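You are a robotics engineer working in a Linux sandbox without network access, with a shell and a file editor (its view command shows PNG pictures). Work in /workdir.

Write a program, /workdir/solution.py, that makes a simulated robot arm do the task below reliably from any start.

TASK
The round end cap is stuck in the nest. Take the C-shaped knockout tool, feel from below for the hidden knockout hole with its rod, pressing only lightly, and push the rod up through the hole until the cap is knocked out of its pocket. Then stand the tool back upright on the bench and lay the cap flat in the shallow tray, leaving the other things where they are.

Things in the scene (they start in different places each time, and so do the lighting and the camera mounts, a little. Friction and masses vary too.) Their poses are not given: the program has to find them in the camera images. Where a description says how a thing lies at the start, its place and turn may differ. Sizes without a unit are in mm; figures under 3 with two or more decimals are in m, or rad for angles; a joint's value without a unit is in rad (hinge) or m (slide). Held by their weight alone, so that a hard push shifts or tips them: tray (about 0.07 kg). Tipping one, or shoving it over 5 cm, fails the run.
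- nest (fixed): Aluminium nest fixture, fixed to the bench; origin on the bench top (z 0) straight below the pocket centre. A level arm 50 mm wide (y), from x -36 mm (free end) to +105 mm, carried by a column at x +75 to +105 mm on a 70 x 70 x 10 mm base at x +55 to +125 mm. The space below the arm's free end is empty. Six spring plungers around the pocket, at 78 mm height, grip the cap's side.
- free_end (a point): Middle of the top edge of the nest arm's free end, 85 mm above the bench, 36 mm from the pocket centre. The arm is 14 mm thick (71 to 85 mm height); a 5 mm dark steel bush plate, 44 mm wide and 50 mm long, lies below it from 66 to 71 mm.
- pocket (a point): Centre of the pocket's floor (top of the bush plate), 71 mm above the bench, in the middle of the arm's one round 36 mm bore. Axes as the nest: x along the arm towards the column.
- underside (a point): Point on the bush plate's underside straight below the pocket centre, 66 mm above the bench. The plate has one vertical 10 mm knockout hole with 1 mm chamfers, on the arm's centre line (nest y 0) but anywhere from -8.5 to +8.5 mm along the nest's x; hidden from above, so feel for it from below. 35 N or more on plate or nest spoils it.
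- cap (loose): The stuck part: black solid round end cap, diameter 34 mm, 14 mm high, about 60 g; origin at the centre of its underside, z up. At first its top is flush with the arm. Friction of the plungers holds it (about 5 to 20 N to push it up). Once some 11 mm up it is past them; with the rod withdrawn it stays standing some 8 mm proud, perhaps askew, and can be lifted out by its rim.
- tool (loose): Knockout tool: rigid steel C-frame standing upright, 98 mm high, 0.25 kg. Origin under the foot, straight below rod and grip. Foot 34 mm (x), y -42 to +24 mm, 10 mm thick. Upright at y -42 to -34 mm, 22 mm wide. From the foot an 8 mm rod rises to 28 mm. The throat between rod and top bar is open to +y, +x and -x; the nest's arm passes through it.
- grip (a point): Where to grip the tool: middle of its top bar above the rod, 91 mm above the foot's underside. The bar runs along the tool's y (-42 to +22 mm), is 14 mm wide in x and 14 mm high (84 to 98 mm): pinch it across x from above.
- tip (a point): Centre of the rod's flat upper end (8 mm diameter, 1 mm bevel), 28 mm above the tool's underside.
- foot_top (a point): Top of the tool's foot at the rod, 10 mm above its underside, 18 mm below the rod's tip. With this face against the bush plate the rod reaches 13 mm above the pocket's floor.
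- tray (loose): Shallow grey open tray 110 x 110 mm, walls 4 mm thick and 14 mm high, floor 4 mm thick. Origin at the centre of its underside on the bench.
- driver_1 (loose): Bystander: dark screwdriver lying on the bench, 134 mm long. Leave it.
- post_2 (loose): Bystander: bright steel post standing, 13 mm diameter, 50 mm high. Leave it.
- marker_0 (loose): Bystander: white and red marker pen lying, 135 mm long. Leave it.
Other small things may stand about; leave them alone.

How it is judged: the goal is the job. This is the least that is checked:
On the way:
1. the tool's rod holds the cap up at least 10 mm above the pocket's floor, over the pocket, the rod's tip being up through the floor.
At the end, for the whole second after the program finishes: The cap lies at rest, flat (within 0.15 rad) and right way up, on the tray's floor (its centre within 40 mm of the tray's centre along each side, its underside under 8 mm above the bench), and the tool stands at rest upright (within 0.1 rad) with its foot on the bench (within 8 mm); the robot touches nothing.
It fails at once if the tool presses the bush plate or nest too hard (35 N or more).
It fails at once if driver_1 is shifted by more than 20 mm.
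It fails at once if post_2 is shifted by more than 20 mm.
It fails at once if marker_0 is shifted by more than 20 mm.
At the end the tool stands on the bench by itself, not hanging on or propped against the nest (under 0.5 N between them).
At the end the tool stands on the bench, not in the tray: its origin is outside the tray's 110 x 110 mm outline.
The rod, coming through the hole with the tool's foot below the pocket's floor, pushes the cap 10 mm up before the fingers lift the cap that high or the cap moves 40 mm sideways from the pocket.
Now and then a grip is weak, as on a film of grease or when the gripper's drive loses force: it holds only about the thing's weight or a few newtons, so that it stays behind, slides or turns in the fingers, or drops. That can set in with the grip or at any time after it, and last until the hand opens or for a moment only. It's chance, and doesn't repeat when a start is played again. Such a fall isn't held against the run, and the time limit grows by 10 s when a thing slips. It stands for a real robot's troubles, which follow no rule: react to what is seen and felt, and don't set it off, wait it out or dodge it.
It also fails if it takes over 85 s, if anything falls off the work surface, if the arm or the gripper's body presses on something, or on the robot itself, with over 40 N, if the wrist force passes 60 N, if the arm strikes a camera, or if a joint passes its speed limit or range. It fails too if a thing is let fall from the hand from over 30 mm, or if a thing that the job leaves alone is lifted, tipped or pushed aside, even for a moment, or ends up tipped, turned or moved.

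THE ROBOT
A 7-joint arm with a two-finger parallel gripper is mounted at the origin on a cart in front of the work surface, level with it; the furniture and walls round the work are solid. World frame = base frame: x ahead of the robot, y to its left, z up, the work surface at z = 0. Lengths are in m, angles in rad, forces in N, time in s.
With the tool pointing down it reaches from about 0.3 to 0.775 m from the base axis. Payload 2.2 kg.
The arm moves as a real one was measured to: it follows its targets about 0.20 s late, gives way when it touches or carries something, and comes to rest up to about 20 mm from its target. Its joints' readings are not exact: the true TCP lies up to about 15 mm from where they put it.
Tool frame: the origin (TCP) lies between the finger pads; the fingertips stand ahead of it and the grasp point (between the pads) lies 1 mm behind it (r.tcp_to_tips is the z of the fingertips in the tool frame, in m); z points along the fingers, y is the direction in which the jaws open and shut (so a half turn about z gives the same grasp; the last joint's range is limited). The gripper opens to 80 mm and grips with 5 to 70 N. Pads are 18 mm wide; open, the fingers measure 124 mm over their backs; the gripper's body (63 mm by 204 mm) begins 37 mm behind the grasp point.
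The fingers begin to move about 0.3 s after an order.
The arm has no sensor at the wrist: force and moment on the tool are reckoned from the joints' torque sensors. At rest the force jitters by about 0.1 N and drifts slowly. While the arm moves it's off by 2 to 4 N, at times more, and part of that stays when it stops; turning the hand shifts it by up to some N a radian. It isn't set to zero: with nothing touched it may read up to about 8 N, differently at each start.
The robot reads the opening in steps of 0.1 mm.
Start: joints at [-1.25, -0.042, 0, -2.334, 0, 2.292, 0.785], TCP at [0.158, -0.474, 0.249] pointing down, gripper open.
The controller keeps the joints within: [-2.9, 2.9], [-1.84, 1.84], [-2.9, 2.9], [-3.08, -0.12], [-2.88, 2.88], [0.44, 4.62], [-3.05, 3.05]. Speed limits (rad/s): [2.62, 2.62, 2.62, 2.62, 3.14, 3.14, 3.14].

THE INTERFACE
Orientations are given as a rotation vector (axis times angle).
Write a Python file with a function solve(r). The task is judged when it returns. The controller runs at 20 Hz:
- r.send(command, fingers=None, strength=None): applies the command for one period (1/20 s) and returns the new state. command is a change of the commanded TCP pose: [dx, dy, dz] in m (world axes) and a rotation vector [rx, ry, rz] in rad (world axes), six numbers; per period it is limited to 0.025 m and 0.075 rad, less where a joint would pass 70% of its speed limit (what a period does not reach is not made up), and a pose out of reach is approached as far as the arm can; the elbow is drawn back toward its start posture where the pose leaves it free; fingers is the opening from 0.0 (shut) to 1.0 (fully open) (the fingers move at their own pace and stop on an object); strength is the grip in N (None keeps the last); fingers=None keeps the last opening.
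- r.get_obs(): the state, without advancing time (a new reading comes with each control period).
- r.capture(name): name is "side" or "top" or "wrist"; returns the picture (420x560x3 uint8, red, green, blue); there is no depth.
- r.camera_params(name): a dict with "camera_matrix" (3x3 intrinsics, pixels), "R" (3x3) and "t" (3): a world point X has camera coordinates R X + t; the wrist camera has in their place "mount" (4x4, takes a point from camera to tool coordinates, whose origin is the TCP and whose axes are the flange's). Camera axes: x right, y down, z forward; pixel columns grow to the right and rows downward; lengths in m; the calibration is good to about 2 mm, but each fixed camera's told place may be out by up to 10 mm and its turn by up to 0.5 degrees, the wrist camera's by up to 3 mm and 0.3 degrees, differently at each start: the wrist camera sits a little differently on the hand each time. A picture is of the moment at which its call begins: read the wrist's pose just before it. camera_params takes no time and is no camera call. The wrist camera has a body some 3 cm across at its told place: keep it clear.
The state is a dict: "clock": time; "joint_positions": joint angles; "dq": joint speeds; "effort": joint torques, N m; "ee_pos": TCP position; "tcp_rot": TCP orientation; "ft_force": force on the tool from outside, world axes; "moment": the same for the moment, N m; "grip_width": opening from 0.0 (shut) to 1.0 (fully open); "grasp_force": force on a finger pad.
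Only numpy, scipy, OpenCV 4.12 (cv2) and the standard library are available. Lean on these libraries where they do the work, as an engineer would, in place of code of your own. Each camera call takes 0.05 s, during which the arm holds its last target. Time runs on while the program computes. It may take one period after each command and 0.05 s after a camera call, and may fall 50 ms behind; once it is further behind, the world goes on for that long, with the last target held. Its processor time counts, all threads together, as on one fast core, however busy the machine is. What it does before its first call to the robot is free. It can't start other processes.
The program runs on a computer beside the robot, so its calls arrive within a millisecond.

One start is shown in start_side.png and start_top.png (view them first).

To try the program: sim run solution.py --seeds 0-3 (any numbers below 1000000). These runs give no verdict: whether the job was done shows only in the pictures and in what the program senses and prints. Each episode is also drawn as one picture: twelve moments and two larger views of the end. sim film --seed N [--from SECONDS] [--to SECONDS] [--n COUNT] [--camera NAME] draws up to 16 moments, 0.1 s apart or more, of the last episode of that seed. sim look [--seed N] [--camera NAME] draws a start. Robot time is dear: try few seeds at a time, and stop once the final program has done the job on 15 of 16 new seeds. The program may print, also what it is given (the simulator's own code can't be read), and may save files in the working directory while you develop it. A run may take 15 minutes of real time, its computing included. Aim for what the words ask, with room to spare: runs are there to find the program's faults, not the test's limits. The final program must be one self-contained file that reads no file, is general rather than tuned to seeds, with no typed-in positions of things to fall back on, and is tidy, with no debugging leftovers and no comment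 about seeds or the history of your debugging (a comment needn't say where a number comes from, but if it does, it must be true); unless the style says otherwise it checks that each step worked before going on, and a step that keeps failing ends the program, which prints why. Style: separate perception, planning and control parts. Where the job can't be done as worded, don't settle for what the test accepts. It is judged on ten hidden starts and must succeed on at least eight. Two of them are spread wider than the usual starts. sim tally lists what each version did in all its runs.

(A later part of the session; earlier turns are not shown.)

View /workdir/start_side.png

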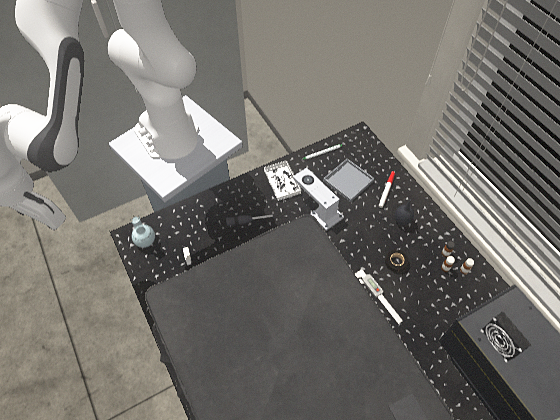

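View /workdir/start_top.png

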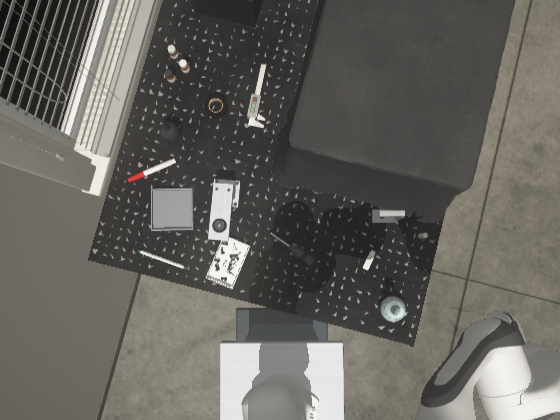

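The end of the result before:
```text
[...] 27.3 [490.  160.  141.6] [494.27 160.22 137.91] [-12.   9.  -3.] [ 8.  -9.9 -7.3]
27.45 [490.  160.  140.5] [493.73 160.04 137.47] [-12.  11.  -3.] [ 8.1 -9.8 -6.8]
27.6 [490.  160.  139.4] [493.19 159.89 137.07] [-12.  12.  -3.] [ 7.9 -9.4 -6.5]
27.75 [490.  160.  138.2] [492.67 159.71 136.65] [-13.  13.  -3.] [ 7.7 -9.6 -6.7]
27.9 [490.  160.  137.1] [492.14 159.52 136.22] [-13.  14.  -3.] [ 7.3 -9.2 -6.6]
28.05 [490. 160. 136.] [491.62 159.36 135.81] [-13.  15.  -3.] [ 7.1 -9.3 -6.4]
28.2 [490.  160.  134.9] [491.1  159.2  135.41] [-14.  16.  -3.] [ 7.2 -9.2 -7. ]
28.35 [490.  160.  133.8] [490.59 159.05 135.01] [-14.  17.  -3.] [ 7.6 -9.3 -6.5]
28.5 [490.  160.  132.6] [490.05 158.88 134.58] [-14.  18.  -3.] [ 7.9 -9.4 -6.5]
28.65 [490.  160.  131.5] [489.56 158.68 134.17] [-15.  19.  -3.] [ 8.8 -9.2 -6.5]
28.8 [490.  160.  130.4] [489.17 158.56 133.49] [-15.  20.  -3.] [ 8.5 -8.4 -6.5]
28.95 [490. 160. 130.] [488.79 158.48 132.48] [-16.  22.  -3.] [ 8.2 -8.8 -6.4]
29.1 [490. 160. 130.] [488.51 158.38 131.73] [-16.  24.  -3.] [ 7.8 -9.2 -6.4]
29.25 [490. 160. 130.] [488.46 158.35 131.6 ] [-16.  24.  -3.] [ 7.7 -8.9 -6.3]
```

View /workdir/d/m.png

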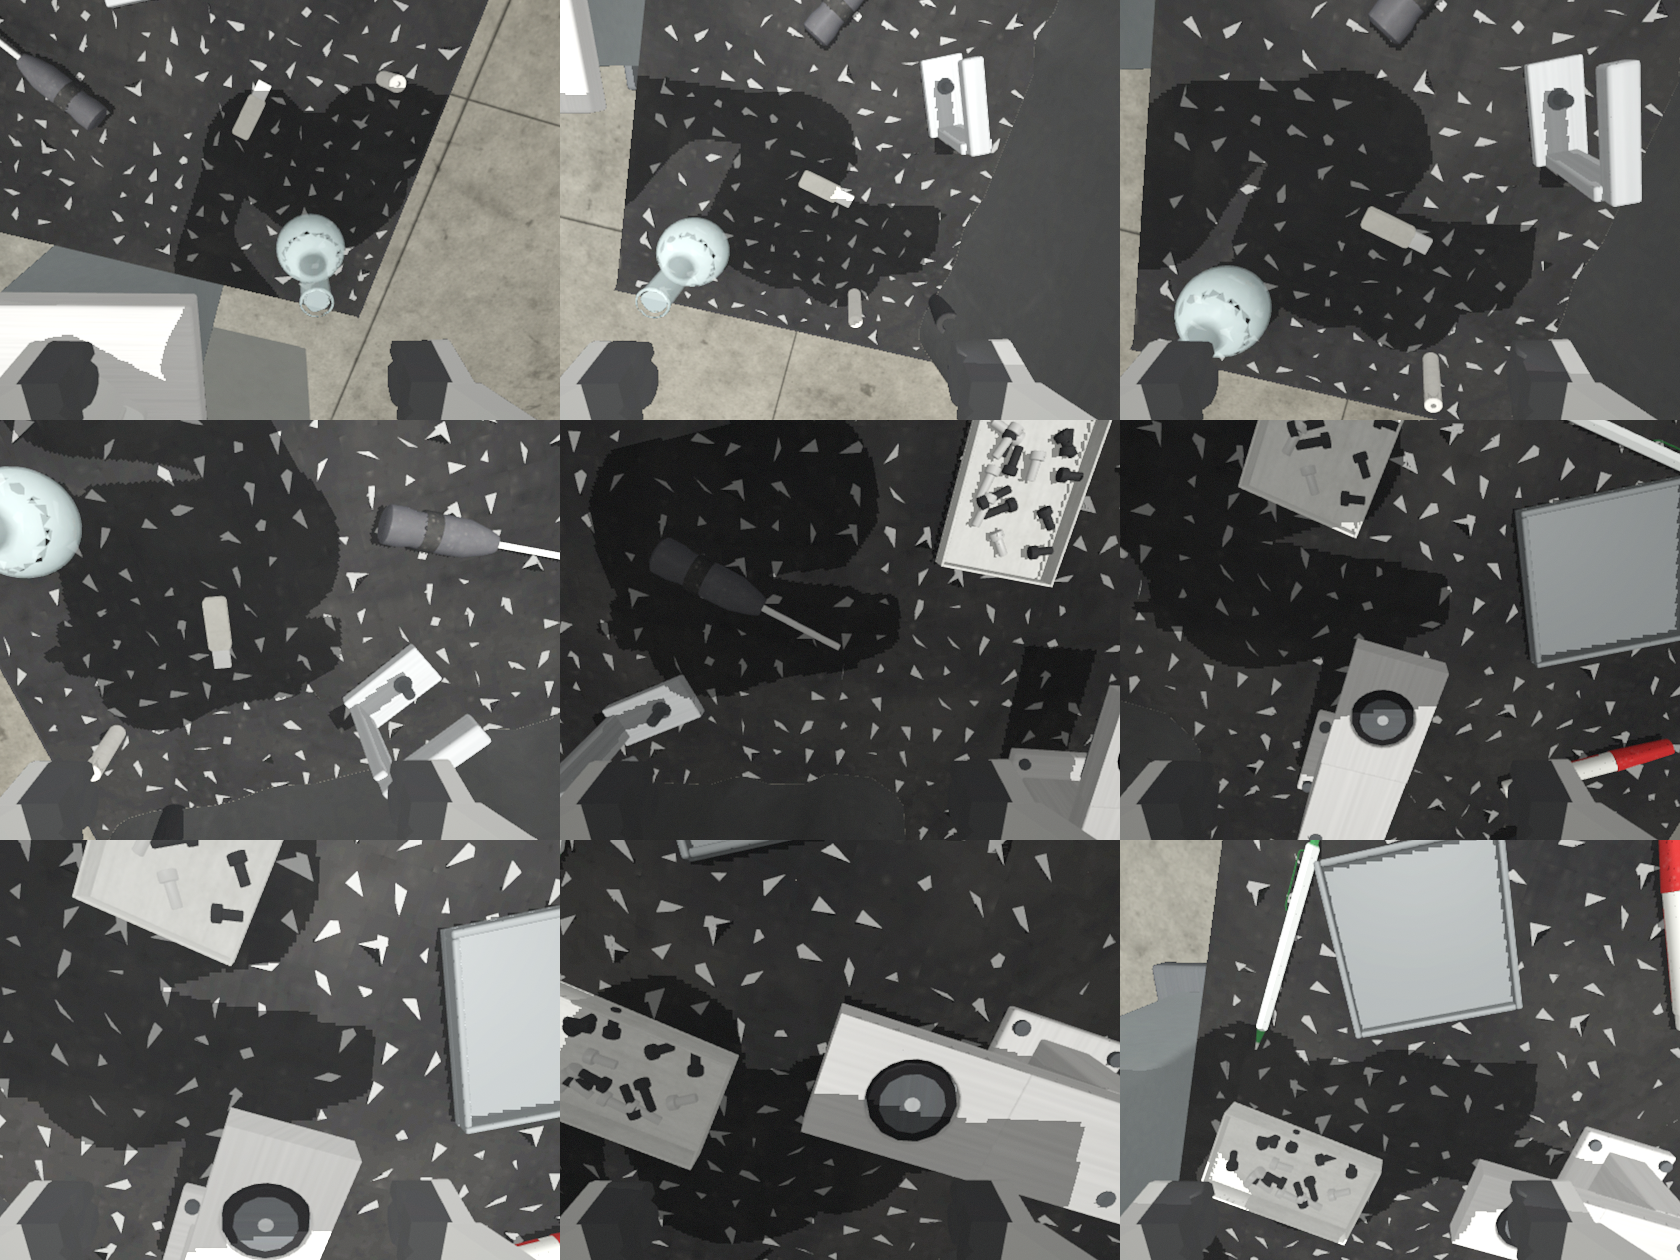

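```bash
cd /workdir; cat ex.py > p1.py; cat >> p1.py <<'E'
def solve(r):
    a=A(r)
    a.go([0.36,-0.2,0.28],down(np.pi/2),T=2.5,hold=0)
    a.go([0.40,-0.08,0.10],down(np.pi/2),T=1.5); a.shot()
    a.go([0.53,-0.08,0.10],T=4,fmax=8,hold=0); a.shot()
    a.go([0.40,-0.08,0.16],T=1,hold=0)
    a.go([0.39,-0.21,0.16],T=1); a.shot()
    a.go([0.51,-0.21,0.16],T=4,fmax=8,hold=0); a.shot()
    a.go([0.39,-0.21,0.16],T=1); a.shot()
    a.save('d/e2.pkl')
E
sim run p1.py --seeds 0
```

```text
seed 0: ran (16.75 s)
  peaks (forces smoothed over 0.04 s; joint_speed as a share of its limit): {'wrist_N': 10.06, 'joint_speed': 0.35}
  printed:
    shot 4.5 [ 0.394  -0.0803  0.1011] [-6.  -0.3  1.1] [ 0.02   0.019 -0.103] [-0.38  0.07  0.17 -2.71  0.01  2.75 -0.9 ] [ -4.3 -11.8  -6.8]
    contact [ 0.49923001 -0.07879134  0.09992218] [-7.71948466  1.34605366  2.50665967]
    shot 8.2 [ 0.4992 -0.0788  0.0999] [-19.4   1.2  -0.1] [ 0.021  0.007 -0.103] [-0.22  0.28  0.06 -2.37  0.01  2.65 -0.85] [-12.  -10.5  -4.3]
    shot 10.75 [ 0.387  -0.208   0.1593] [-3.   2.  -0.7] [ 0.006 -0.002 -0.122] [-0.37 -0.02 -0.12 -2.6   0.01  2.58 -1.16] [ -5.1 -10.9  -6.2]
    contact [ 0.4627079  -0.20937298  0.15933102] [-7.82586188  0.24490351  2.00005617]
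    shot 13.85 [ 0.4627 -0.2094  0.1593] [-18.8   0.6  -0.7] [ 0.003  0.009 -0.094] [-0.39  0.15 -0.03 -2.36  0.01  2.5  -1.12] [-13.  -10.7  -4.2]
    shot 15.4 [ 0.3929 -0.2097  0.1566] [ 2.9  0.3 -3.4] [ 0.017  0.028 -0.119] [-0.45  0.01 -0.04 -2.56  0.01  2.53 -1.16] [ -5.3 -12.6  -6.2]
seed 0 drawn, picture: /workdir/pics/film_47_0.png
1 run
```

```bash
cd /workdir; cat ex.py > p1.py; cat >> p1.py <<'E'
def solve(r):
    a=A(r)
    a.go([0.36,-0.15,0.28],down(1.0),T=2.5,hold=0)
    a.go([0.46,0.15,0.17],down(np.pi),T=2.5)
    p0,R0=a.p.copy(),a.R
    w=np.array([1.1,1.7,1.37,0.9,1.5,1.23])
    for i in range(360):
        t=i/20; s=np.sin(w*t)*min(1,t)
        a.step(p0+s[:3]*0.025,Ro.from_rotvec(s[3:]*0.13)*R0)
    a.save('d/e3.pkl')
E
sim run p1.py --seeds 1
cat > kin.py <<'E'
import numpy as np
from scipy.spatial.transform import Rotation as Ro
DH=[(0,.333,0),(0,0,-np.pi/2),(0,.316,np.pi/2),(.0825,0,np.pi/2),(-.0825,.384,-np.pi/2),(0,0,np.pi/2),(.088,0,np.pi/2)]
def fk(q):
    T=np.eye(4); Z=[];P=[]
    for (a,d,al),t in zip(DH,q):
        ca,sa,c,s=np.cos(al),np.sin(al),np.cos(t),np.sin(t)
        T=T@np.array([[c,-s,0,a],[s*ca,c*ca,-sa,-d*sa],[s*sa,c*sa,ca,d*ca],[0,0,0,1]])
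        Z.append(T[:3,2]);P.append(T[:3,3])
    return T,np.array(Z),np.array(P)
def jac(q,p):
    T,Z,P=fk(q); return np.vstack([np.cross(Z,p-P).T,Z.T])
E
cat > id.py <<'E'
import pickle
from kin import *
from scipy.optimize import least_squares
np.set_printoptions(suppress=True,linewidth=200,precision=3)
l,_,_=pickle.load(open('d/e3.pkl','rb'))
o=l[50];T,_,_=fk(o['joint_positions']);print(T[:3,:3].T@(o['ee_pos']-T[:3,3]))
q=np.array([o['joint_positions'] for o in l]);dq=np.gradient(q,axis=0)*20
print('dq noise',np.std(dq-np.array([o['dq'] for o in l]),axis=0))
E=np.array([np.r_[o['cp']-o['ee_pos'],(Ro.from_rotvec(o['cr'])*Ro.from_rotvec(o['tcp_rot']).inv()).as_rotvec()] for o in l])
J=np.array([jac(o['joint_positions'],o['ee_pos']) for o in l])
V=np.einsum('nij,nj->ni',J,dq)
idx=np.array([i for i in range(130,len(l)-2) if (abs(dq[i-1:i+2])>0.004).all()]);print(len(idx))
W=np.array([1e3]*3+[200]*3)
def pred(x,mode):
    Kq=np.exp(x[:7]);Kx=np.r_[[np.exp(x[7])]*3,[np.exp(x[8])]*3]*mode;f=x[9:16];lag=x[16];b=x[17:23];D=x[23:30]
    Ji=J[idx];K=np.einsum('nki,k,nkj->nij',Ji,Kx,Ji)+np.diag(Kq)
    d=np.linalg.solve(K,(f*np.sign(dq[idx])+D*dq[idx])[...,None])[...,0]
    return np.einsum('nij,nj->ni',Ji,d)+lag*V[idx]+b
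x0=np.r_[np.log([40,30,50,25,35,25,10,750,15]),np.ones(7)*.7,.15,np.zeros(6),np.zeros(7)]
for mode,w in ((1,300),(1,3),(0,.01)):
    s=least_squares(lambda x:np.r_[((pred(x,mode)-E[idx])*W).ravel(),(x[:9]-x0[:9])*w],x0)
    x=s.x;print(mode,np.exp(x[:9]),'\nf',x[9:16],x[9:16]/np.exp(x[:7]),'lag',x[16],'b',x[17:23]*1e3,'D',x[23:],'\nres',np.std(pred(x,mode)-E[idx],axis=0)*1e3)
E
python3 id.py
```

```text
seed 1: ran (24.8 s)
  peaks (forces smoothed over 0.04 s; joint_speed as a share of its limit): {'wrist_N': 0.59, 'joint_speed': 0.28}
seed 1 drawn, picture: /workdir/pics/film_48_1.png
1 run
[ 0.    -0.     0.211]
dq noise [0.001 0.001 0.001 0.002 0.002 0.002 0.002]
41
1 [ 40.001  30.004  50.001  25.001  35.003  25.004  10.    749.605  15.002] 
f [ 1.476  1.082 -0.117  0.975  0.989  0.874  0.501] [ 0.037  0.036 -0.002  0.039  0.028  0.035  0.05 ] lag 0.15441848891616605 b [  0.557   2.399   2.24    2.759 -19.597  -0.271] D [-0.477  3.64  52.472  3.994 -0.929 -1.92   0.156] 
res [1.374 0.464 0.997 2.905 2.644 1.983]
1 [ 45.214  49.585  56.357  30.072  44.514  32.864  11.842 268.914   8.342] 
f [0.602 1.111 0.078 0.746 0.862 0.832 0.422] [0.013 0.022 0.001 0.025 0.019 0.025 0.036] lag 0.12335008443480794 b [  0.648   2.494   2.408   3.987 -19.878  -0.519] D [ 5.039  6.14  28.839  4.408  2.688  1.365  0.893] 
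res [1.061 0.307 0.566 2.303 2.132 1.86 ]
0 [ 40.106  30.419  49.96   25.32   34.772  25.009   9.982 750.     15.   ] 
f [ 0.234  0.514 -0.072  0.309  0.517  0.417  0.177] [ 0.006  0.017 -0.001  0.012  0.015  0.017  0.018] lag 0.17495437799313704 b [  0.859   2.202   3.283   4.476 -22.27   -1.04 ] D [-0.787  0.989  3.362  2.142  0.456  0.742  0.296] 
res [1.5   0.81  1.397 3.508 3.148 3.392]
```

```bash
cd /workdir; cat > id.py <<'E'
import pickle
from kin import *
from scipy.optimize import least_squares
np.set_printoptions(suppress=True,linewidth=200,precision=4)
l,_,_=pickle.load(open('d/e3.pkl','rb'))
q=np.array([o['joint_positions'] for o in l]);dq=np.gradient(q,axis=0)*20
E=np.array([np.r_[o['cp']-o['ee_pos'],(Ro.from_rotvec(o['cr'])*Ro.from_rotvec(o['tcp_rot']).inv()).as_rotvec()] for o in l])
J=np.array([jac(o['joint_positions'],o['ee_pos']) for o in l])
use=[0,1,3,4,5,6]
d=np.array([np.linalg.solve(j[:,use],e) for j,e in zip(J,E)])
import cv2
im=np.full((700,1500,3),255,'u1')
print(np.abs(dq[130:]).mean(0), q[130:].std(0))
for k,j in enumerate(use):
    ox,oy=250+500*(k%3),175+350*(k//3)
    v=dq[130:,j]+(dq[130:,2] if j==0 else 0); y=d[130:,k]
    m=abs(v)>0.01; A=np.c_[np.sign(v),v,np.ones_like(v)]
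    c=np.linalg.lstsq(A[m],y[m],rcond=None)[0]; print(j,c,np.std(A[m]@c-y[m]))
    cv2.polylines(im,[np.c_[ox+v/abs(v).max()*230,oy-(y-c[2])/abs(y-c[2]).max()*160].astype('i4')],False,(0,0,0))
cv2.imwrite('d/m.png',im)
E
python3 id.py
```

View /workdir/d/m.png

```text
[0.0286 0.0576 0.0272 0.0953 0.104  0.1736 0.1093] [0.045  0.0624 0.0344 0.0878 0.1402 0.1431 0.1468]
0 [0.0027 0.2098 0.0045] 0.0034720908984488667
1 [ 0.0134  0.2823 -0.0105] 0.005517014281204323
3 [ 0.0105  0.2812 -0.0111] 0.009137424894926355
4 [ 0.0234  0.1545 -0.0029] 0.004444434311977796
5 [0.0208 0.1943 0.0219] 0.005838342701273344
6 [0.0216 0.2028 0.0067] 0.006188132289291529
```

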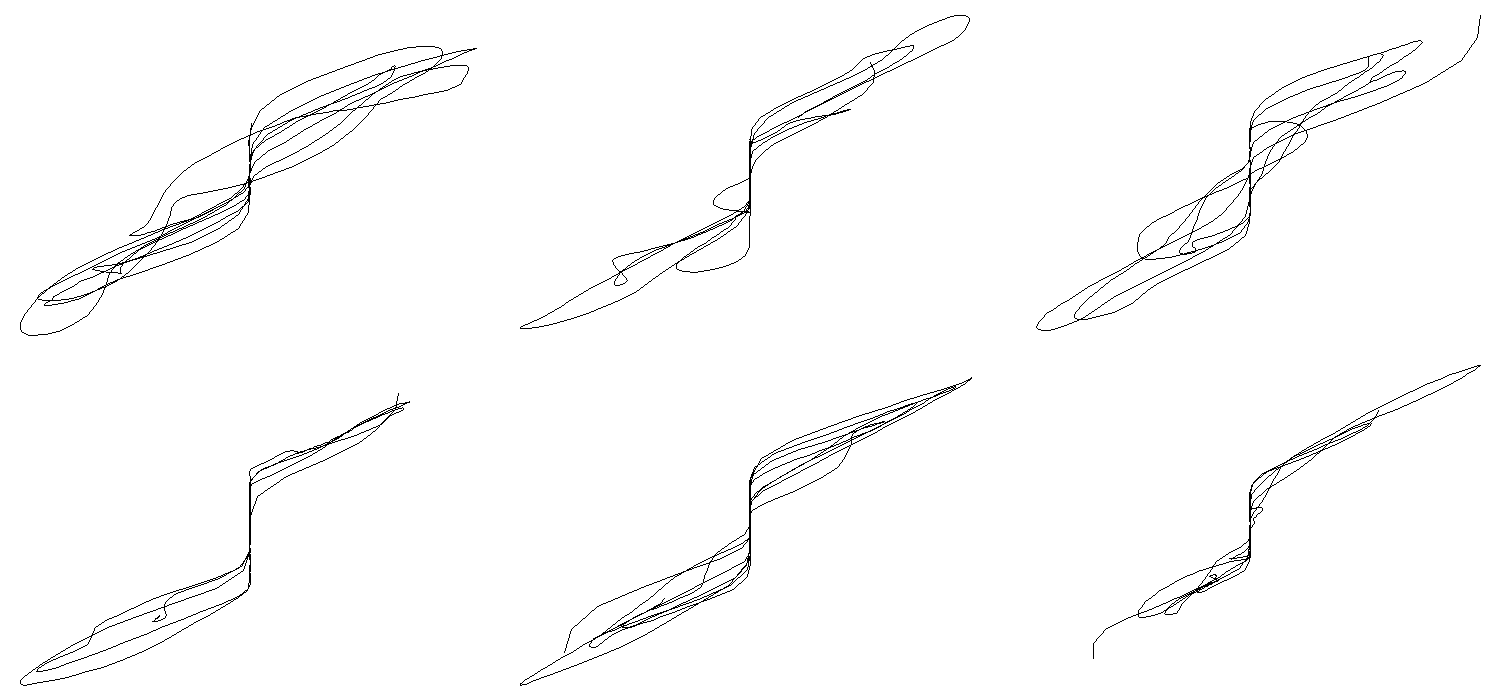

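```bash
cd /workdir; cat > id2.py <<'E'
import pickle,cv2
from kin import *
from scipy.optimize import least_squares
np.set_printoptions(suppress=True,linewidth=200,precision=3)
l,_,_=pickle.load(open('d/e3.pkl','rb'))
q=np.array([o['joint_positions'] for o in l]);dq=np.array([o['dq'] for o in l]);ddq=np.gradient(dq,axis=0)*20
E=np.array([np.r_[o['cp']-o['ee_pos'],(Ro.from_rotvec(o['cr'])*Ro.from_rotvec(o['tcp_rot']).inv()).as_rotvec()] for o in l])
J=np.array([jac(o['joint_positions'],o['ee_pos']) for o in l])
Jf=np.array([jac(o['joint_positions'],fk(o['joint_positions'])[0][:3,3]+.107*fk(o['joint_positions'])[0][:3,2]) for o in l])
sl=slice(130,-2);q,dq,ddq,E,J,Jf=[a[sl] for a in (q,dq,ddq,E,J,Jf)]
Kq=np.array([40,30,50,25,35,25,10.])
def tau(x,Jk):
    d=np.einsum('nij,nj->ni',np.linalg.pinv(J),E-x[2:8]*1e-3)
    K=np.einsum('nki,k,nkj->nij',Jk,np.r_[[x[0]]*3,[x[1]]*3],Jk)+np.diag(Kq)
    t=np.einsum('nij,nj->ni',K,d-x[8]*dq)
    return t
def res(x,Jk,pr=False):
    t=tau(x,Jk);out=[]
    for j in (0,1,3,4,5,6):
        m=abs(dq[:,j])>0.008;A=np.c_[np.sign(dq[:,j]),dq[:,j],ddq[:,j]]
        if j==0: y=t[:,0]; A=np.c_[A,np.tanh(dq[:,2]/.005)]
        else: y=t[:,j]
        c=np.linalg.lstsq(A[m],y[m],rcond=None)[0];out.append(A[m]@c-y[m])
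        if pr: print(j,c,out[-1].std())
    return np.concatenate(out)/(1+x[0]/400*1.0)
for Jk in (J,Jf):
  for kx in (200,400,750):
    s=least_squares(lambda y:res(np.r_[kx,15,y],Jk),np.r_[np.zeros(6),.1]);print(kx,s.x,s.cost);res(np.r_[kx,15,s.x],Jk,True)
E
python3 id2.py
```

```text
200 [  0.592   1.848   2.709   4.394 -20.679   1.248   0.176] 6.256378847710886
0 [ 0.348 -2.146  1.269  0.051] 0.1257825073062096
1 [0.796 1.74  0.55 ] 0.20562764276851286
3 [0.482 1.943 1.247] 0.18023547878967627
4 [ 0.859 -0.715  0.192] 0.12923571783282434
5 [ 0.772 -0.203  0.199] 0.06526587707774924
6 [0.366 0.254 0.196] 0.0651680672702256
400 [  0.584   2.016   2.592   4.515 -20.358   1.906   0.16 ] 5.394082255640882
0 [ 0.557 -1.913  1.887  0.236] 0.18954252719412668
1 [1.097 1.157 1.337] 0.20698551332579418
3 [0.768 2.921 1.741] 0.22084165272222653
4 [ 0.876 -0.067  0.219] 0.14814379419288778
5 [ 0.842 -0.463  0.075] 0.1429588480384884
6 [0.36  0.538 0.206] 0.07788181719316754
750 [  0.629   2.109   2.513   4.474 -20.05    2.64    0.163] 7.983941411760356
0 [ 0.942 -4.465  2.935  0.459] 0.349756773173744
1 [ 1.671 -2.046  2.733] 0.41899701300020004
3 [1.346 3.278 2.785] 0.3251256482220926
4 [ 0.931 -0.468  0.24 ] 0.17659503535473478
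5 [ 0.957 -1.944 -0.208] 0.3220405275123683
6 [0.348 0.545 0.21 ] 0.07578667925423892
200 [  0.602   1.696   2.721   4.305 -20.694   0.921   0.172] 5.432039199429635
0 [ 0.372 -0.936  1.431 -0.008] 0.13764362779081224
1 [0.815 2.783 0.649] 0.20382704811102847
3 [0.495 2.149 1.083] 0.12827482768938106
4 [ 0.827 -0.371  0.18 ] 0.1253212699340907
5 [0.696 0.332 0.273] 0.07724820495025711
6 [0.371 0.298 0.194] 0.06791454597262499
400 [  0.592   1.802   2.62    4.397 -20.442   1.304   0.15 ] 3.002208485119019
0 [0.62  1.249 2.306 0.12 ] 0.17862263619658827
1 [1.131 3.569 1.594] 0.16133320459060194
3 [0.81  3.605 1.403] 0.12189449670157249
4 [0.806 0.691 0.183] 0.13706776042898713
5 [0.688 0.573 0.219] 0.06413784554741424
6 [0.37  0.639 0.204] 0.08716248818054674
750 [  0.644   1.821   2.557   4.236 -20.312   1.756   0.155] 3.906447490530266
0 [1.059 0.607 3.685 0.21 ] 0.26242868482558257
1 [1.742 1.784 3.228] 0.33167614428706976
3 [1.432 4.156 2.181] 0.24557556416252269
4 [0.817 0.379 0.172] 0.13162009231961913
5 [ 0.669 -0.351  0.05 ] 0.10745753153379496
6 [0.363 0.585 0.205] 0.08141957676016381
```

```bash
cd /workdir; cat > sur.py <<'E'
from kin import *
import pickle
Kq=np.array([40,30,50,25,35,25,10.]);Dq=np.array([4,6,5,5,3,2,1.]);Kx=np.array([400]*3+[15.]*3);Dx=np.array([37]*3+[2.]*3)
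def pose(q):
    T=fk(q)[0];return T[:3,3]+.211*T[:3,2],Ro.from_matrix(T[:3,:3])*Ro.from_euler('z',-np.pi/4)
class S:
    def __init__(s,q,fs=1,delay=.05,bias=0,ds=1):
        s.q=q.copy();s.dq=q*0;s.qc=q.copy();s.p,s.R=pose(q);s.f=np.array([.6,1.1,.6,.8,.8,.69,.37])*fs;s.buf=[q.copy()]*int(delay/.005);s.t=0;s.bias=bias;s.ds=ds
        s.M=np.array([2.,1.8,1.6,1.3,.2,.22,.2])
    def get_obs(s):
        p,R=pose(s.q);return dict(clock=s.t,joint_positions=s.q.copy(),dq=s.dq.copy(),ee_pos=p,tcp_rot=R.as_rotvec(),ft_force=np.zeros(3),grip_width=1,grasp_force=0,moment=np.zeros(3))
    def send(s,c,**k):
        s.p=s.p+c[:3];s.R=Ro.from_rotvec(c[3:])*s.R
        for _ in range(2):
            p,R=pose(s.qc);s.qc=s.qc+np.linalg.pinv(jac(s.qc,p))@np.r_[s.p-p,(s.R*R.inv()).as_rotvec()]
        T=fk(s.q)[0];J=jac(s.q,T[:3,3]+.107*T[:3,2]);K=J.T@(Kx[:,None]*J)+np.diag(Kq);D=(J.T@(Dx[:,None]*J)+np.diag(Dq))*s.ds
        h=.005;A=np.diag(s.M)/h+D
        for _ in range(10):
            s.buf.append(s.qc);b=K@(s.buf.pop(0)-s.q)+s.M*s.dq/h+s.bias;v=s.dq
            for it in range(3):
              for j in range(7):
                x=b[j]-A[j]@v+A[j,j]*v[j];v[j]=np.sign(x)*max(0,abs(x)-s.f[j])/A[j,j]
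            s.q=s.q+h*v
        s.t+=.05;return s.get_obs()
if __name__=='__main__':
    l,_,_=pickle.load(open('d/e3.pkl','rb'))
    for delay in (0,.025,.05):
      for ds in (1,1.3):
        s=S(l[110]['joint_positions'],delay=delay,ds=ds);e=[]
        for a,b in zip(l[110:],l[111:]):
            o=s.send(np.r_[b['cp']-a['cp'],(Ro.from_rotvec(b['cr'])*Ro.from_rotvec(a['cr']).inv()).as_rotvec()])
            e.append(np.r_[o['ee_pos']-b['ee_pos'],(Ro.from_rotvec(o['tcp_rot'])*Ro.from_rotvec(b['tcp_rot']).inv()).as_rotvec()])
        print(delay,ds,(np.std(e[40:],axis=0)*1e3).round(2))
E
python3 sur.py
```

```text
0 1 [ 2.33  3.    2.37 10.18 12.74 11.16]
0 1.3 [1.42 2.32 1.52 8.31 8.7  7.27]
0.025 1 [1.87 2.37 1.79 8.38 9.69 8.59]
0.025 1.3 [0.98 1.73 0.97 6.66 5.81 5.03]
0.05 1 [1.45 1.78 1.24 6.68 6.78 6.21]
0.05 1.3 [0.65 1.24 0.55 5.23 3.57 3.67]
```

```bash
cd /workdir; cat > tune.py <<'E'
from sur import *
import itertools,sys
np.set_printoptions(suppress=True,linewidth=200,precision=2)
F=np.array([.6,1.1,.6,.8,.8,.69,.37])
def run(al,eps,ki,kp,fs,lead=.2,pr=False,kd=.1):
    rng=np.random.default_rng(0)
    s=S(np.array([.2,.15,.11,-2.35,0,2.5,-2.04]),fs=fs,delay=.07,ds=1.3,bias=np.array([0,.6,0,-.5,.1,.4,0]))
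    o=s.get_obs();cp,cR=s.p.copy(),s.R;ref=cp.copy();R=cR;I=np.zeros(6);out=[];sw=[];tr=[]
    moves=[(np.array(d)*1e-3,T) for d,T in [((-80,-100,30),1.2),((50,80,-40),1),((0,-4,0),.3),((-2,1,3),.3),((-30,0,0),.8),((20,0,0),4),((0,0,-30),.7)]]
    for d,T in moves:
        p0=ref.copy();n=int(T*20)
        def P(t):
            u=np.clip(t/T,0,1);return p0+d*(u*u*(3-2*u) if T<3 else u)
        es=[]
        for i in range(n+24):
            t=i/20;now=P(t-lead);ref=P(t);v=(P(t-.05)-P(t-.1))*20
            q=o['joint_positions'];J=jac(q,o['ee_pos']);Tf=fk(q)[0];Jf=jac(q,Tf[:3,3]+.107*Tf[:3,2]);K=Jf.T@(Kx[:,None]*Jf)+np.diag(Kq)
            e=np.r_[now-o['ee_pos'],(R*Ro.from_rotvec(o['tcp_rot']).inv()).as_rotvec()]
            Jp=np.linalg.pinv(J)
            want=Jp@(e+np.r_[v,0,0,0]*(.3+kd))-kd*o['dq']
            off=J@np.linalg.solve(K,al*F*np.tanh(want/(eps*np.array([1,1,1,1,2,2,4]))))
            I+=ki*.05*np.clip(e,-np.r_[[.003]*3,[.015]*3],np.r_[[.003]*3,[.015]*3])
            u=off+I+kp*e
            p,Rn=ref+u[:3],Ro.from_rotvec(u[3:])*R
            o=s.send(np.r_[p-cp,(Rn*cR.inv()).as_rotvec()]);cp,cR=p,Rn
            es.append(np.r_[(P(t-lead+.05)-o['ee_pos'])*1e3,e[3:]*1e3])
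        es=np.array(es);N=np.linalg.norm(es[:,:3],axis=1)
        out.append([N[:n].max(),N[n+8:n+14].max(),N[n+14:].max()])
        if pr: print(d*1e3,out[-1],es[-1])
    out=np.array(out);return out[5,0],out[1:,1].mean(),out[1:,2].mean(),out[:2,0].max()
if __name__=='__main__':
  for al,eps,ki,kp,kd in itertools.product((.7,.9),(.001,.003),(1.5,3),(0,.5),(.1,.2)):
    print(al,eps,ki,kp,kd,[np.array(run(al,eps,ki,kp,fs,kd=kd)) for fs in (.75,1,1.3)],flush=True)
E
time python3 tune.py
```

```text
0.7 0.001 1.5 0 0.1 [array([ 2.06,  1.7 ,  1.49, 15.52]), array([ 3.08,  1.91,  1.85, 16.98]), array([ 4.27,  1.88,  1.94, 18.88])]
0.7 0.001 1.5 0 0.2 [array([ 2.32,  1.66,  1.4 , 15.53]), array([ 3.84,  1.66,  1.51, 16.97]), array([ 5.03,  2.24,  1.87, 21.43])]
0.7 0.001 1.5 0.5 0.1 [array([ 1.09,  1.7 ,  0.9 , 12.97]), array([ 2.42,  2.01,  1.45, 14.12]), array([ 3.41,  2.11,  1.85, 15.19])]
0.7 0.001 1.5 0.5 0.2 [array([ 1.67,  1.55,  0.98, 12.84]), array([ 2.67,  1.74,  1.33, 14.12]), array([ 3.62,  1.85,  1.68, 15.2 ])]
0.7 0.001 3 0 0.1 [array([ 1.19,  2.91,  2.14, 14.66]), array([ 2.05,  2.87,  2.47, 16.06]), array([ 3.4 ,  2.98,  2.84, 17.3 ])]
0.7 0.001 3 0 0.2 [array([ 1.36,  2.54,  1.97, 14.6 ]), array([ 2.25,  2.62,  2.35, 16.06]), array([ 3.88,  2.67,  2.54, 17.3 ])]
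0.7 0.001 3 0.5 0.1 [array([ 0.68,  2.31,  0.68, 12.49]), array([ 0.92,  2.8 ,  1.31, 13.58]), array([ 2.27,  2.97,  2.23, 14.56])]
0.7 0.001 3 0.5 0.2 [array([ 0.94,  2.1 ,  0.93, 12.32]), array([ 1.25,  2.3 ,  1.35, 13.57]), array([ 2.69,  2.45,  1.93, 14.56])]
0.7 0.003 1.5 0 0.1 [array([ 2.49,  2.03,  1.85, 15.42]), array([ 3.43,  2.02,  1.94, 16.82]), array([ 4.51,  2.05,  1.92, 18.71])]
0.7 0.003 1.5 0 0.2 [array([ 2.38,  1.86,  1.66, 15.45]), array([ 3.47,  1.9 ,  1.75, 16.82]), array([ 4.99,  2.29,  1.93, 21.34])]
0.7 0.003 1.5 0.5 0.1 [array([ 1.66,  2.01,  1.23, 12.86]), array([ 2.81,  2.22,  1.69, 13.97]), array([ 3.6 ,  2.31,  2.07, 15.13])]
0.7 0.003 1.5 0.5 0.2 [array([ 1.92,  1.86,  1.32, 12.78]), array([ 2.83,  1.91,  1.48, 13.98]), array([ 3.76,  1.97,  1.77, 15.15])]
0.7 0.003 3 0 0.1 [array([ 1.49,  2.98,  2.14, 14.57]), array([ 1.82,  2.9 ,  2.55, 15.9 ]), array([ 3.23,  3.04,  2.88, 17.22])]
0.7 0.003 3 0 0.2 [array([ 1.52,  2.64,  2.02, 14.54]), array([ 2.46,  2.56,  2.32, 15.9 ]), array([ 3.21,  2.72,  2.57, 17.25])]
0.7 0.003 3 0.5 0.1 [array([ 1.19,  2.33,  0.81, 12.38]), array([ 1.51,  2.84,  1.47, 13.44]), array([ 2.38,  2.99,  2.27, 14.49])]
0.7 0.003 3 0.5 0.2 [array([ 1.26,  2.25,  1.09, 12.29]), array([ 1.53,  2.41,  1.48, 13.45]), array([ 2.76,  2.52,  1.98, 14.52])]
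0.9 0.001 1.5 0 0.1 [array([ 1.1 ,  1.3 ,  0.99, 14.55]), array([ 2.52,  1.59,  1.46, 15.88]), array([ 3.67,  1.66,  1.62, 17.45])]
0.9 0.001 1.5 0 0.2 [array([ 1.24,  1.3 ,  1.08, 14.55]), array([ 2.98,  1.55,  1.35, 15.8 ]), array([ 4.15,  2.01,  1.59, 19.71])]
0.9 0.001 1.5 0.5 0.1 [array([ 0.62,  1.17,  0.41, 12.02]), array([ 1.41,  1.64,  1.05, 13.27]), array([ 2.82,  1.93,  1.56, 14.5 ])]
0.9 0.001 1.5 0.5 0.2 [array([ 0.89,  1.1 ,  0.72, 12.03]), array([ 2.17,  1.41,  0.93, 13.08]), array([ 3.2 ,  1.57,  1.44, 14.51])]
0.9 0.001 3 0 0.1 [array([ 1.05,  2.6 ,  1.42, 13.67]), array([ 1.15,  2.68,  2.13, 15.04]), array([ 2.69,  2.68,  2.48, 16.5 ])]
0.9 0.001 3 0 0.2 [array([ 1.06,  2.19,  1.48, 13.68]), array([ 1.72,  2.27,  1.88, 14.88]), array([ 3.17,  2.26,  2.05, 16.51])]
0.9 0.001 3 0.5 0.1 [array([ 0.63,  1.68,  0.41, 11.52]), array([ 0.67,  2.26,  0.8 , 12.78]), array([ 1.25,  2.69,  1.76, 13.93])]
0.9 0.001 3 0.5 0.2 [array([ 0.73,  1.65,  0.73, 11.5 ]), array([ 1.  ,  1.95,  1.1 , 12.58]), array([ 2.19,  2.22,  1.53, 13.94])]
0.9 0.003 1.5 0 0.1 [array([ 1.5 ,  1.62,  1.32, 14.28]), array([ 2.82,  1.8 ,  1.71, 15.72]), array([ 3.92,  1.84,  1.73, 17.31])]
0.9 0.003 1.5 0 0.2 [array([ 1.69,  1.6 ,  1.4 , 14.37]), array([ 2.82,  1.69,  1.57, 15.71]), array([ 4.24,  2.17,  1.9 , 19.77])]
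0.9 0.003 1.5 0.5 0.1 [array([ 1.2 ,  1.44,  0.89, 11.89]), array([ 1.91,  2.02,  1.47, 13.1 ]), array([ 3.12,  2.15,  1.78, 14.37])]
0.9 0.003 1.5 0.5 0.2 [array([ 1.49,  1.51,  1.13, 11.92]), array([ 2.31,  1.72,  1.28, 13.03]), array([ 3.28,  1.81,  1.58, 14.41])]
0.9 0.003 3 0 0.1 [array([ 1.38,  2.69,  1.49, 13.44]), array([ 1.67,  2.63,  2.1 , 14.87]), array([ 2.82,  2.63,  2.5 , 16.36])]
0.9 0.003 3 0 0.2 [array([ 1.35,  2.34,  1.56, 13.53]), array([ 1.9 ,  2.24,  1.89, 14.81]), array([ 2.69,  2.34,  2.22, 16.4 ])]
0.9 0.003 3 0.5 0.1 [array([ 1.14,  1.76,  0.74, 11.45]), array([ 1.38,  2.37,  1.02, 12.61]), array([ 1.67,  2.69,  1.83, 13.81])]
0.9 0.003 3 0.5 0.2 [array([ 1.12,  1.88,  0.96, 11.4 ]), array([ 1.39,  2.11,  1.24, 12.55]), array([ 2.24,  2.25,  1.61, 13.85])]

real	0m51.390s
user	0m51.589s
sys	0m0.066s
```

```bash
cd /workdir; cat > tune.py <<'E'
from sur import *
from multiprocessing import Pool
np.set_printoptions(suppress=True,linewidth=200,precision=3)
F=np.array([.6,1.1,.6,.8,.8,.69,.37])
def run(x,fs,delay,ds,pr=False):
    al,eps,ki,kp,kd,kv,lead,ka,ic,vf=x
    s=S(np.array([.2,.15,.11,-2.35,0,2.5,-2.04]),fs=fs,delay=delay,ds=ds,bias=np.array([0,.6,0,-.5,.1,.4,0]))
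    o=s.get_obs();cp,cR=s.p.copy(),s.R;ref=cp.copy();R=cR;I=np.zeros(6);out=[]
    moves=[(np.array(d)*1e-3,T) for d,T in [((-80,-100,30),1.2),((50,80,-40),1),((0,-4,0),.3),((-2,1,3),.3),((-30,0,0),.8),((20,0,0),3),((0,0,-30),.7)]]
    for d,T in moves:
        p0=ref.copy();n=int(T*20)
        def P(t):
            u=np.clip(t/T,0,1);return p0+d*(u*u*(3-2*u) if T<3 else u)
        es=[]
        for i in range(n+22):
            t=i/20;ref=P(t);now=P(t-.1);v=np.r_[(P(t)-P(t-.05))*20,0,0,0];vn=np.r_[(P(t-.05)-P(t-.15))*10,0,0,0]
            q=o['joint_positions'];J=jac(q,o['ee_pos']);Tf=fk(q)[0];Jf=jac(q,Tf[:3,3]+.107*Tf[:3,2]);K=Jf.T@(Kx[:,None]*Jf)+np.diag(Kq)
            e=np.r_[now-o['ee_pos'],(R*Ro.from_rotvec(o['tcp_rot']).inv()).as_rotvec()]
            Jp=np.linalg.pinv(J)
            want=Jp@(e+v*vf+kd*(vn-J@o['dq']))
            off=J@np.linalg.solve(K,al*F*np.tanh(want/(eps*np.array([1,1,1,1,2,2,4]))))
            c=ic*np.r_[1,1,1,5,5,5];I+=ki*.05*np.clip(e,-c,c)
            u=off+I+kp*e+kv*(vn-J@o['dq'])+lead*v+ka*(v-vn)
            p,Rn=ref+u[:3],Ro.from_rotvec(u[3:])*R
            o=s.send(np.r_[p-cp,(Rn*cR.inv()).as_rotvec()]);cp,cR=p,Rn
            es.append(np.r_[(P(t-.05)-o['ee_pos'])*1e3,e[3:]*1e3])
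        es=np.array(es);N=np.linalg.norm(es[:,:3],axis=1)+.02*np.linalg.norm(es[:,3:],axis=1)
        out.append([N[:n].max(),N[n+6:n+12].max(),N[n+12:].max()])
        if pr: print(d*1e3,np.array(out[-1]),es[-1])
    out=np.array(out);return out[5,0]*.5+out[1:,1].mean()+out[1:,2].mean()+out[:2,0].max()*.1
PL=[(.8,.08,1.1),(1,.06,1.3),(1.25,.07,1.3)]
def cost(x): return sum(run(x,*p) for p in PL)
if __name__=='__main__':
  m=np.log([.9,.001,2.5,.8,.15,.08,.1,.1,.0015,.3]);sd=np.ones(10)*.45;sd[0]=.1;rng=np.random.default_rng(0)
  with Pool(4) as pool:
    for it in range(10):
        X=m+sd*rng.standard_normal((40,10));c=np.array(pool.map(cost,np.exp(X)));b=X[np.argsort(c)[:8]];m=b.mean(0);sd=.6*sd+.4*b.std(0)*1.1
        print(np.exp(m)*[1,1e3,1,1,1,1,1,1,1e3,1],np.sort(c)[:3],flush=True)
  for p in PL: run(np.exp(m),*p,pr=True)
E
time OMP_NUM_THREADS=1 python3 tune.py
```

```text
[0.905 0.825 2.984 0.945 0.157 0.081 0.149 0.155 1.281 0.267] [7.031 7.213 7.354]
[0.92  0.621 2.011 1.348 0.182 0.073 0.127 0.156 1.095 0.235] [6.369 6.601 6.696]
[0.915 0.497 1.492 1.574 0.178 0.072 0.142 0.172 1.149 0.28 ] [5.942 6.432 6.473]
[0.956 0.49  1.532 1.429 0.229 0.063 0.146 0.24  1.327 0.208] [5.889 5.916 6.106]
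[0.967 0.461 1.483 1.529 0.275 0.061 0.15  0.223 1.07  0.234] [5.732 5.944 5.981]
[0.94  0.412 1.708 1.407 0.236 0.057 0.161 0.238 1.169 0.197] [5.572 5.887 5.946]
[0.966 0.403 1.833 1.356 0.243 0.053 0.147 0.26  1.279 0.174] [5.842 5.845 5.966]
[0.982 0.363 1.921 1.394 0.243 0.049 0.156 0.262 1.064 0.181] [5.714 5.736 5.762]
[1.005 0.351 2.02  1.418 0.257 0.048 0.152 0.269 1.079 0.208] [5.602 5.688 5.751]
[0.971 0.368 2.034 1.511 0.258 0.046 0.151 0.272 0.889 0.256] [5.438 5.523 5.573]
[ -80. -100.   30.] [6.309 0.924 0.615] [ 0.086 -0.217  0.411 -0.154  0.232  0.51 ]
[ 50.  80. -40.] [5.853 0.573 0.238] [ 0.008  0.137  0.121 -0.389 -0.144 -0.118]
[ 0. -4.  0.] [1.709 1.299 0.302] [-0.055  0.084  0.041  0.297  0.289 -0.592]
[-2.  1.  3.] [0.875 0.529 0.238] [-0.065 -0.003  0.016  0.228 -0.079  0.303]
[-30.   0.   0.] [2.677 0.451 0.283] [ 0.174  0.118  0.023  0.348 -0.586 -0.338]
[20.  0.  0.] [0.892 0.329 0.245] [ 0.049 -0.02  -0.026  0.296 -0.226 -0.15 ]
[  0.   0. -30.] [2.463 0.35  0.296] [-0.04  -0.186  0.003 -0.932 -0.085  0.977]
[ -80. -100.   30.] [5.074 0.708 0.586] [ 0.15  -0.386  0.202 -0.493  1.058  1.181]
[ 50.  80. -40.] [4.271 0.633 0.32 ] [-0.102  0.125  0.167 -0.462 -0.661 -0.5  ]
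[ 0. -4.  0.] [1.207 0.119 0.119] [ 0.07  -0.079 -0.    -0.233 -0.1    0.588]
[-2.  1.  3.] [0.788 0.138 0.138] [ 0.057  0.049  0.105  0.314  0.193 -0.252]
[-30.   0.   0.] [1.814 0.623 0.417] [ 0.022  0.328 -0.051  0.118  0.449 -0.259]
[20.  0.  0.] [0.369 0.13  0.13 ] [-0.011 -0.073  0.089 -0.038 -0.101  0.698]
[  0.   0. -30.] [1.177 0.315 0.301] [-0.052  0.025 -0.238  0.004 -0.09  -1.148]
[ -80. -100.   30.] [6.263 0.866 0.82 ] [ 0.407 -0.323  0.199 -0.031  2.059  0.919]
[ 50.  80. -40.] [5.13  0.625 0.345] [-0.198  0.059  0.228 -0.708 -1.607 -0.684]
[ 0. -4.  0.] [0.89  0.507 0.466] [ 0.006 -0.402  0.137 -0.421 -0.815  0.255]
[-2.  1.  3.] [1.511 0.403 0.448] [ 0.051  0.328  0.232  0.048  1.497 -1.509]
[-30.   0.   0.] [1.957 1.083 1.082] [ 0.586  0.618 -0.447  0.962  0.256  0.022]
[20.  0.  0.] [0.994 0.27  0.27 ] [-0.154 -0.194  0.013 -0.365  0.261  1.029]
[  0.   0. -30.] [1.496 0.093 0.141] [-0.095 -0.026 -0.005 -0.029 -1.523 -1.445]

real	2m55.893s
user	9m44.585s
sys	0m0.208s
```

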